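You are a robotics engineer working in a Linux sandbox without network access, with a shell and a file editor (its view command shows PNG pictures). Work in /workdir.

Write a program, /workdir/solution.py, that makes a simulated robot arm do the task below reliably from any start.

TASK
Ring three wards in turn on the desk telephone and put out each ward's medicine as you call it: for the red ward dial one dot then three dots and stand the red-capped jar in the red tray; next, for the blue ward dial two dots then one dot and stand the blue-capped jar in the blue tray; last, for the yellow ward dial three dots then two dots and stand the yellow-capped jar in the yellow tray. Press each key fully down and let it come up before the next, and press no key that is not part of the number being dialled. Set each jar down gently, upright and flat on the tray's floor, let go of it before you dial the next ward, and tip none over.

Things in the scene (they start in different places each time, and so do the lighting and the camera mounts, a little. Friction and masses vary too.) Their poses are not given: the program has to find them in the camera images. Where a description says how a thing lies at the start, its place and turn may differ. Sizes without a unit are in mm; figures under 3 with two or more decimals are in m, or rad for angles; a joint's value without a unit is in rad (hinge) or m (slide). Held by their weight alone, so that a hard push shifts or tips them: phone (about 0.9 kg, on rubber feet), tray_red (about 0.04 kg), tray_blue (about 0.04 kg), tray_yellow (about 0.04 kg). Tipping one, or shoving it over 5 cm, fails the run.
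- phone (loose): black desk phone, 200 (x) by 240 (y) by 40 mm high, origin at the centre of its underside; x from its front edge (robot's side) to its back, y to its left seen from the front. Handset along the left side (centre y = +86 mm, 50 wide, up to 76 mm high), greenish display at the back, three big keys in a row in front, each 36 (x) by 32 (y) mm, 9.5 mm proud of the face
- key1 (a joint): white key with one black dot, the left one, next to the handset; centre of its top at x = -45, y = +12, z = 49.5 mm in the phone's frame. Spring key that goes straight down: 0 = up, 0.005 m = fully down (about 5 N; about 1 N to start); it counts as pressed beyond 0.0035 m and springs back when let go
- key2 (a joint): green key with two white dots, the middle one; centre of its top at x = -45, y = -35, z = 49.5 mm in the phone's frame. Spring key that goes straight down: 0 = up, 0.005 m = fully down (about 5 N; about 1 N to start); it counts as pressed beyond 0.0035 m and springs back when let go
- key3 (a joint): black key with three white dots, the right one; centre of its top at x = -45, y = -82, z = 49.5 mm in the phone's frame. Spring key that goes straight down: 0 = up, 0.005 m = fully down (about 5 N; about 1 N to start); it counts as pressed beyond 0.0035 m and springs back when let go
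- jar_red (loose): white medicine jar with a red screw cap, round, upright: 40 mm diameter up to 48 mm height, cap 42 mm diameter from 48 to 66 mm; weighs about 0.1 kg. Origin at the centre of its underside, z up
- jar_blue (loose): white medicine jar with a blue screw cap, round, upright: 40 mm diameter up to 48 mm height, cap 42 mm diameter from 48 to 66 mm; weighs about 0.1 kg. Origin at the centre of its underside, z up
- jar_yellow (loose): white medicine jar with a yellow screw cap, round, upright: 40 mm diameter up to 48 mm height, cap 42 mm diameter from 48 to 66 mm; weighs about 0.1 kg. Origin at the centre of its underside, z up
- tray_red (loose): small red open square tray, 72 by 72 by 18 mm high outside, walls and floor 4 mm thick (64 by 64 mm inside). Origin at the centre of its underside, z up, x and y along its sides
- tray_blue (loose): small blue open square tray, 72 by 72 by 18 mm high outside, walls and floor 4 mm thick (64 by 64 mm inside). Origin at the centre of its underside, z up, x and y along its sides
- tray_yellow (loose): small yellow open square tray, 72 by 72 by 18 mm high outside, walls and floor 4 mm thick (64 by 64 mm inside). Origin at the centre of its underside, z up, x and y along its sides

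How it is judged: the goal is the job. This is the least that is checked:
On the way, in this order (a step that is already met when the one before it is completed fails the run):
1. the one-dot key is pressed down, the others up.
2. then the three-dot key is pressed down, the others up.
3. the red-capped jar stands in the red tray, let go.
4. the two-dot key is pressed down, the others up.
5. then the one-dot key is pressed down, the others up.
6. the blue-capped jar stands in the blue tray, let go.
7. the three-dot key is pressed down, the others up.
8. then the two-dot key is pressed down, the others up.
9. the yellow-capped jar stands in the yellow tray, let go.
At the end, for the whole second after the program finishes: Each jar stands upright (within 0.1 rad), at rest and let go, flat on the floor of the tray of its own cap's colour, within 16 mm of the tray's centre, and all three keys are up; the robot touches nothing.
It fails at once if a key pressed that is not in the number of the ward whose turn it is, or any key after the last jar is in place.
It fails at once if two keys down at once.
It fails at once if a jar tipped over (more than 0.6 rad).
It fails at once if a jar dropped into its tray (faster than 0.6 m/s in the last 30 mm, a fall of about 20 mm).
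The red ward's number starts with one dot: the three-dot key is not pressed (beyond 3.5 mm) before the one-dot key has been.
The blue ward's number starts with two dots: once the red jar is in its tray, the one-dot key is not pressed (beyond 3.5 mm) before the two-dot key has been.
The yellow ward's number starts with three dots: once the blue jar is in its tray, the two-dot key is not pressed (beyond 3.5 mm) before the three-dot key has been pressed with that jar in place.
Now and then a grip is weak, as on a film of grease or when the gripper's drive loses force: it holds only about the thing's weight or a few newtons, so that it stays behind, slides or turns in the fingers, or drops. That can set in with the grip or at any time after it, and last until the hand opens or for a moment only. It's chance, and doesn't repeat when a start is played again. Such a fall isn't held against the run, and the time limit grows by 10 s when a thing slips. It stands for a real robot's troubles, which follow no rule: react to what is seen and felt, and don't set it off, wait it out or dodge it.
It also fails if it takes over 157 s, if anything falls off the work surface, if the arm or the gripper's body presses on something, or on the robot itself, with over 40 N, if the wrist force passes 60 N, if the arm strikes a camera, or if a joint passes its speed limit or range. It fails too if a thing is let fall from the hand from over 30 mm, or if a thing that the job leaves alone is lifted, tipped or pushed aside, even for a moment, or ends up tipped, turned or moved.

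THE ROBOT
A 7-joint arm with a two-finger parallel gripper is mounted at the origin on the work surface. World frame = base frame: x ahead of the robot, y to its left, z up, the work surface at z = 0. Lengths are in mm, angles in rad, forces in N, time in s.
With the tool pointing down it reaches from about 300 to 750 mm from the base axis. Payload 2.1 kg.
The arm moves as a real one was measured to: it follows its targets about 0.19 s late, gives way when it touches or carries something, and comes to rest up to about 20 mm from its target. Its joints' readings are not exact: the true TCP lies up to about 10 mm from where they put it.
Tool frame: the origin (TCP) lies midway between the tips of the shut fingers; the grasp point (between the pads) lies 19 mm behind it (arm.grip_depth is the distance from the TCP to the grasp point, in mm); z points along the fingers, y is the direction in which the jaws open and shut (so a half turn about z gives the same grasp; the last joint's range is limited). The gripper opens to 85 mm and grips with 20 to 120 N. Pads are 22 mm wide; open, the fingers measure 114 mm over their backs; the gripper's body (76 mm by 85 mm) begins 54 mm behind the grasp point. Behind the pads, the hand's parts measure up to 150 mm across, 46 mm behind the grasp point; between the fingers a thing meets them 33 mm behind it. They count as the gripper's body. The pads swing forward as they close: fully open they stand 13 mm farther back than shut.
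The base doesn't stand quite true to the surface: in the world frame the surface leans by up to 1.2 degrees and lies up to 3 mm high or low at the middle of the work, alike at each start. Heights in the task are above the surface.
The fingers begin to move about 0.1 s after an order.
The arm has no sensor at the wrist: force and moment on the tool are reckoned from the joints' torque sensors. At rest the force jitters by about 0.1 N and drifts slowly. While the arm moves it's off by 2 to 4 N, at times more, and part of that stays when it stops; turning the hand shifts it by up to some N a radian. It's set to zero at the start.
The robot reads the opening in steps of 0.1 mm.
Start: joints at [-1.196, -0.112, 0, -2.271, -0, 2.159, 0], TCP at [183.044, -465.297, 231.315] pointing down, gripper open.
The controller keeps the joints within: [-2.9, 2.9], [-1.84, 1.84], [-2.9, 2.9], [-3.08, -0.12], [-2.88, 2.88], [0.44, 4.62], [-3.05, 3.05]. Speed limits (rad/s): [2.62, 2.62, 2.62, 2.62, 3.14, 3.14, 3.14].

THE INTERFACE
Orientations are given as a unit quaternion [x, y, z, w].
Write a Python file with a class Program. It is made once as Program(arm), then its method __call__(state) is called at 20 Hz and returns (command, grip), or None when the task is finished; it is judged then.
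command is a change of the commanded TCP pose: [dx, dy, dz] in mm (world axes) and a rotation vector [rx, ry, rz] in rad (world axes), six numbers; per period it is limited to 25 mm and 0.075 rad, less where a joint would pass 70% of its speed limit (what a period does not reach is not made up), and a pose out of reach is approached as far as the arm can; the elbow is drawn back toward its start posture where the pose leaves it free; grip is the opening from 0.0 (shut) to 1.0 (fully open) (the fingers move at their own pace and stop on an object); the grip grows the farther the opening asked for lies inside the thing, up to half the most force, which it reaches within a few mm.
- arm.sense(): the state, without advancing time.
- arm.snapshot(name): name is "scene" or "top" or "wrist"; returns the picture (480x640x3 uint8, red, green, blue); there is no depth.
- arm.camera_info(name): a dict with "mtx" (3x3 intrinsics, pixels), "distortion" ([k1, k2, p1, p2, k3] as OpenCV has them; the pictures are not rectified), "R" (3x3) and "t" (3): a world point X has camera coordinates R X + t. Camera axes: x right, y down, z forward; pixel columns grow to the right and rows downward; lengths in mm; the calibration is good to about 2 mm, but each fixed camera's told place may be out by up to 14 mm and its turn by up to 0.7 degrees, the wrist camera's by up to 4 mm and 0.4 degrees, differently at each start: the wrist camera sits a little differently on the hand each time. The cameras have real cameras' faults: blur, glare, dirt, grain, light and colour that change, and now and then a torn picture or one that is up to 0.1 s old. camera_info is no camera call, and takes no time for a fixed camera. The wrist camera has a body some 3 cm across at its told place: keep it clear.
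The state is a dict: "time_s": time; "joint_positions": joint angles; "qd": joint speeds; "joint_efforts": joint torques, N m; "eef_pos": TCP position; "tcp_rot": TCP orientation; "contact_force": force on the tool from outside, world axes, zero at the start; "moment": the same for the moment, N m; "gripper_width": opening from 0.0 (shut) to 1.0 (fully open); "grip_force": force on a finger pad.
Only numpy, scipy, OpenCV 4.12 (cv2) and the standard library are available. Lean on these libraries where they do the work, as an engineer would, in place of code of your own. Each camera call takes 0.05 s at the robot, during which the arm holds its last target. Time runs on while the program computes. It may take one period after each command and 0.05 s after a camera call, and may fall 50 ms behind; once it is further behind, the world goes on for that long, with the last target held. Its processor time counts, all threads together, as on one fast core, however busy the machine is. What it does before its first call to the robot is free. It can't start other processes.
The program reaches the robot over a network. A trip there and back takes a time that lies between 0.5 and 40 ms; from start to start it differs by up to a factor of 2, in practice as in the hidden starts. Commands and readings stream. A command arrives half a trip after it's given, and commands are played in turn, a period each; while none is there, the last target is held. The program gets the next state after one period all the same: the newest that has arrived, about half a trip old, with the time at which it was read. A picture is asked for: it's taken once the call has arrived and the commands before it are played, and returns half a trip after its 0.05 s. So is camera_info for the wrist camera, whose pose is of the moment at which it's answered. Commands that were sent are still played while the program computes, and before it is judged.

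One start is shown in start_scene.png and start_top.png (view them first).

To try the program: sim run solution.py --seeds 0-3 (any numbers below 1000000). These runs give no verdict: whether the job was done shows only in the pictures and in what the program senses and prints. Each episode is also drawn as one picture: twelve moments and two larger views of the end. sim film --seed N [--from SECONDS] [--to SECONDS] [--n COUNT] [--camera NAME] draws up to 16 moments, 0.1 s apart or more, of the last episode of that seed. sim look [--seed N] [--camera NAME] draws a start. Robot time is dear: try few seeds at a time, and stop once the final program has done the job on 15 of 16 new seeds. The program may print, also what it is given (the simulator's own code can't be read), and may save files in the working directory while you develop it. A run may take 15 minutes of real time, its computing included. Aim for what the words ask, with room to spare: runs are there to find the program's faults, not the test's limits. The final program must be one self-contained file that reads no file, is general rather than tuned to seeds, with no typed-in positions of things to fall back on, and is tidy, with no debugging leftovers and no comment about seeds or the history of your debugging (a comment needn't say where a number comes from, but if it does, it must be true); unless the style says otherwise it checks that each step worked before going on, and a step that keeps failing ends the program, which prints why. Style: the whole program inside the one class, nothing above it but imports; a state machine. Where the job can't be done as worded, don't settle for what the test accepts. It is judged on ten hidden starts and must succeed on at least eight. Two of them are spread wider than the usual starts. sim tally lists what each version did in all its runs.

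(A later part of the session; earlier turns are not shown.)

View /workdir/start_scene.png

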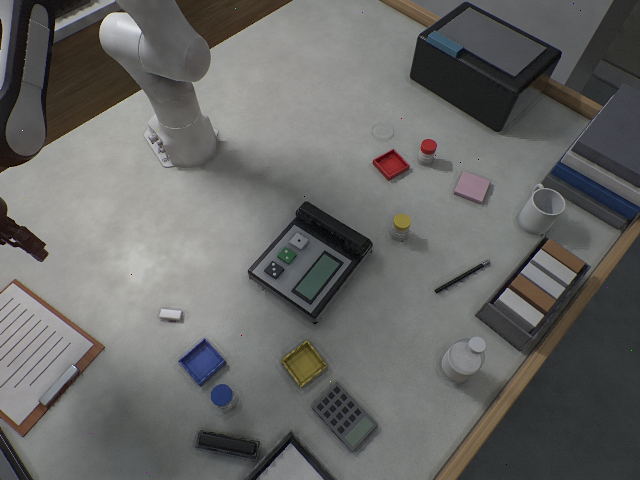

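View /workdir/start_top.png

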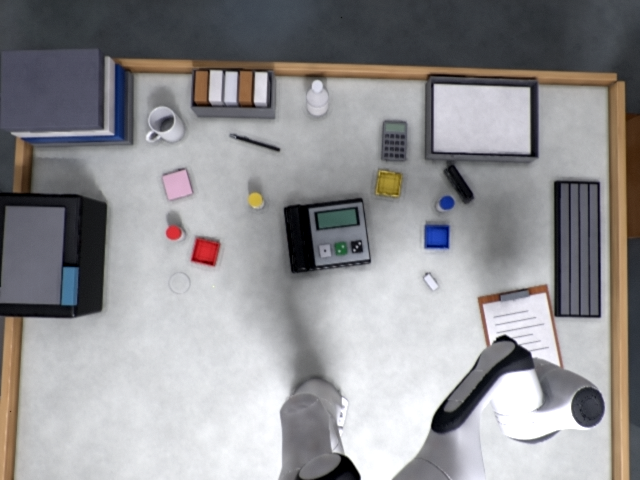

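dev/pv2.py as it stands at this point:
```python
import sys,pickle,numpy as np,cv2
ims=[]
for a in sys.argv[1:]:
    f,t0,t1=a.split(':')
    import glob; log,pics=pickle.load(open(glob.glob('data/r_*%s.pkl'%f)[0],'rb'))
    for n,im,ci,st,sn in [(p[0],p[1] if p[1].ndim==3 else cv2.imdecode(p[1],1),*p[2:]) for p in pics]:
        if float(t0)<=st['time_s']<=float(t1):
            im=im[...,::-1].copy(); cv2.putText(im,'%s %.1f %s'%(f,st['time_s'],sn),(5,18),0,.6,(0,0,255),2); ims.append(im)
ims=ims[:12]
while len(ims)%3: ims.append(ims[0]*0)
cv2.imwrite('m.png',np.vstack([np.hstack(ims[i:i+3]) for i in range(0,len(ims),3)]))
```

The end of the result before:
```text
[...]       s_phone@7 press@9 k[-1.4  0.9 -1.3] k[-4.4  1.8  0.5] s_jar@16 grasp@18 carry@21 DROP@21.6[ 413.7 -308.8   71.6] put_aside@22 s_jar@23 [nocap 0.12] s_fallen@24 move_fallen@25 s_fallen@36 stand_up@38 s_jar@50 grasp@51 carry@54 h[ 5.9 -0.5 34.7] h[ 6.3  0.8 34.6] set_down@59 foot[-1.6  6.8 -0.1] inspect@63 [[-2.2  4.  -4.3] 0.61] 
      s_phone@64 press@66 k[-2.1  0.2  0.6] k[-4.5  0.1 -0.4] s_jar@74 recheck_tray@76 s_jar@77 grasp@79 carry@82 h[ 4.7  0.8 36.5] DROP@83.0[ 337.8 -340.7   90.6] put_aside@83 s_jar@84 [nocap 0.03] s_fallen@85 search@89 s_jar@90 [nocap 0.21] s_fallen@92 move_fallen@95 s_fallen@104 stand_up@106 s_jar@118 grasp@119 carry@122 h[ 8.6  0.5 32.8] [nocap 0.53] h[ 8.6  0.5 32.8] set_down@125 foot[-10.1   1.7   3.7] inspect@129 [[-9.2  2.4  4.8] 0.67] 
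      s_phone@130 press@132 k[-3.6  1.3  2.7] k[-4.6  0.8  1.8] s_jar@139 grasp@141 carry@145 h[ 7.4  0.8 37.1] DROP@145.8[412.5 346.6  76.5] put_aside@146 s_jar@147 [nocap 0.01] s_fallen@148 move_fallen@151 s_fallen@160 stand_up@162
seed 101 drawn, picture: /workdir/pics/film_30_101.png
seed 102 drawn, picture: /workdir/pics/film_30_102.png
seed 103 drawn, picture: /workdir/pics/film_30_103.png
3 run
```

```bash
cd /workdir; python3 - <<'E'
import pickle,glob,numpy as np
from scipy.spatial.transform import Rotation as Ro
np.set_printoptions(precision=2,suppress=True,linewidth=170)
lim=np.array([2.62]*4+[3.14]*3)
for t in ('9812','1636','8956'):
    log,_=pickle.load(open(glob.glob(f'data/r_*{t}.pkl')[0],'rb')); print(t); last=-9; prev=None
    for st,g,tr,gr,n in log:
        r=np.abs(st['qd'])/lim
        if r.max()>.55 and st['time_s']-last>.5: last=st['time_s']; print(' fast',round(last,1),n,r,st['joint_positions'],g)
        if n!=prev and n in('press','grasp','stand_up'): print('   ',round(st['time_s']),n,st['eef_pos']-g[:3]-tr,(Ro.from_quat(st['tcp_rot'])*Ro.from_euler('ZYX',[g[3],g[4],np.pi]).inv()).as_rotvec())
        prev=n
    q=np.array([l[0]['joint_positions'] for l in log]); print(q.min(0),q.max(0))
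E
python3 dev/pv2.py 9812:151:160.5 8956:84:89.5; sim film --seed 103 --from 38 --to 50 --n 12
```

View /workdir/m.png

View /workdir/pics/part_2_103.png

```text
9812
    9 press [-4.65 -2.43 -1.67] [-0.01 -0.   -0.01]
    19 grasp [-6.72 -4.92  0.15] [-0.01  0.01 -0.01]
    45 stand_up [-0.21 -4.15 -2.13] [ 0.01 -0.01  0.02]
 fast 50.8 stand_up [0.11 0.12 0.06 0.15 0.55 0.2  0.59] [ 0.97  0.05 -0.21 -2.59 -0.29  2.55 -1.1 ] [318.2  266.12  69.15   2.13  -0.09]
    59 grasp [-3.47 -1.23 -2.99] [-0.01  0.03  0.01]
    74 press [ 4.08  2.75 -4.19] [ 0.02  0.03 -0.02]
    84 grasp [-2.03  1.32 -3.67] [-0.02  0.01 -0.01]
    107 stand_up [-0.22 -3.81 -2.29] [-0.   -0.01  0.02]
 fast 113.2 stand_up [0.12 0.12 0.06 0.16 0.53 0.21 0.57] [ 0.98  0.06 -0.22 -2.58 -0.31  2.54 -1.07] [318.96 265.57  68.8    2.12  -0.09]
    122 grasp [-3.26 -2.4  -2.93] [-0.02  0.02  0.01]
    135 press [-4.01  1.37 -1.78] [0.   0.02 0.02]
    144 grasp [ 1.85  0.86 -4.29] [ 0.02  0.03 -0.02]
 fast 175.0 sight_jar [0.63 0.18 0.15 0.   0.16 0.03 0.46] [ 0.77 -1.77  0.68 -3.03  0.69  1.23  0.05] [-136.57  150.08  187.17    0.9     0.  ]
[-1.2  -1.8  -0.45 -3.03 -0.79  1.22 -2.68] [ 1.29  0.76  1.44 -1.48  1.31  2.86  1.06]
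1636
    10 press [-1.38 -0.8  -2.61] [-0.01 -0.01  0.02]
    20 grasp [-7.06 -3.94 -0.3 ] [0.   0.01 0.01]
    39 stand_up [-0.37 -1.83 -3.31] [-0.01 -0.02 -0.01]
 fast 44.9 stand_up [0.1  0.14 0.05 0.31 0.58 0.37 0.55] [ 0.34  0.14  0.12 -2.48 -0.12  2.63  0.78] [417.09 205.4   72.42  -0.24  -0.31]
 fast 45.4 stand_up [0.07 0.   0.   0.01 0.64 0.07 0.67] [ 0.41  0.07  0.04 -2.63 -1.3   2.82  1.9 ] [417.09 205.4   72.42  -0.24  -0.79]
 fast 50.3 stand_up [0.12 0.01 0.18 0.   0.57 0.   0.56] [ 0.61 -0.23  0.01 -2.79 -0.99  2.68  1.77] [369.   217.11 135.    -0.24  -0.46]
    55 grasp [ 1.17  2.59 -2.25] [-0.09  0.19 -0.  ]
    68 press [ 0.07  0.7  -3.38] [0.08 0.16 0.02]
    78 grasp [ 2.8  -0.28 -3.19] [0.13 0.12 0.  ]
    97 stand_up [-2.43 -2.72 -3.97] [0.04 0.18 0.03]
 fast 98.1 stand_up [0.05 0.2  0.07 0.37 0.56 0.36 0.56] [-0.93  0.07 -0.05 -2.39  0.18  2.55 -0.8 ] [ 264.67 -410.71  135.     -0.32   -0.6 ]
 fast 102.6 stand_up [0.   0.01 0.01 0.03 0.55 0.05 0.51] [-0.96  0.07 -0.08 -2.59  1.29  2.8  -1.95] [ 251.85 -407.65   84.59   -0.31   -0.51]
    111 grasp [ 9.31 -4.32 -3.66] [ 0.04  0.1  -0.02]
    127 press [ 5.09 -3.42 -2.79] [ 0.02  0.06 -0.01]
    136 grasp [ 8.48 -7.08 -3.96] [0.07 0.07 0.03]
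    156 stand_up [ 3.73 -2.7  -3.48] [0.01 0.07 0.02]
 fast 161.9 stand_up [0.04 0.15 0.   0.32 0.57 0.39 0.53] [-0.89  0.1  -0.15 -2.5   0.14  2.62 -0.75] [ 231.65 -398.77   84.73   -0.4    -0.42]
 fast 167.6 stand_up [0.19 0.   0.22 0.02 0.61 0.06 0.58] [-1.14 -0.25 -0.02 -2.8   0.85  2.74 -1.56] [ 185.97 -379.69  135.     -0.4    -0.46]
    173 grasp [11.08 -4.05 -3.24] [ 0.17  0.21 -0.03]
[-1.33 -0.32 -0.33 -2.87 -1.73  1.37 -2.32] [ 0.8   1.03  0.67 -0.86  1.68  2.84  2.4 ]
8956
    9 press [-4.88 -3.39 -1.55] [-0.02 -0.   -0.  ]
    18 grasp [ 5.64 -5.22 -5.91] [ 0.    0.   -0.02]
    38 stand_up [-0.79  0.99 -3.47] [-0.01 -0.02  0.02]
 fast 43.5 stand_up [0.06 0.15 0.   0.3  0.56 0.36 0.53] [-0.97  0.09 -0.15 -2.5   0.11  2.59 -0.82] [ 201.28 -413.43   85.84   -0.38   -0.31]
 fast 44.1 stand_up [0.01 0.   0.08 0.02 0.61 0.1  0.65] [-0.98  0.02 -0.17 -2.66  1.28  2.78 -1.94] [ 201.28 -413.43   85.84   -0.38   -0.79]
 fast 49.2 stand_up [0.13 0.02 0.23 0.02 0.6  0.01 0.62] [-1.29 -0.24 -0.04 -2.79  0.95  2.63 -1.8 ] [ 155.28 -395.15  135.     -0.38   -0.4 ]
    51 grasp [ 2.06  3.55 -3.15] [0.07 0.11 0.01]
    66 press [ 0.25  1.95 -3.34] [ 0.04  0.14 -0.03]
    79 grasp [ 4.06  0.18 -3.14] [ 0.09  0.15 -0.03]
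    106 stand_up [-2.01 -1.05 -4.07] [0.04 0.14 0.02]
 fast 112.1 stand_up [0.06 0.15 0.01 0.32 0.55 0.38 0.52] [-0.82  0.11 -0.16 -2.49  0.13  2.6  -0.77] [ 258.8  -384.32   83.6    -0.31   -0.48]
 fast 117.6 stand_up [0.17 0.   0.2  0.03 0.59 0.07 0.56] [-1.1  -0.24 -0.02 -2.79  0.77  2.71 -1.51] [ 211.66 -369.24  135.     -0.31   -0.46]
    119 grasp [ 3.69  4.32 -3.62] [0.11 0.25 0.01]
    132 press [ 9.02 -1.87 -6.6 ] [0.05 0.28 0.02]
    141 grasp [-1.41 -8.14 -0.87] [0.06 0.29 0.02]
    162 stand_up [ 4.08 -1.99 -4.23] [-0.27  0.07  0.02]
[-1.45 -0.31 -0.26 -2.85 -0.33  1.25 -2.44] [ 0.97  0.9   0.6  -1.43  1.71  2.81  1.31]
picture: /workdir/pics/part_2_103.png
```

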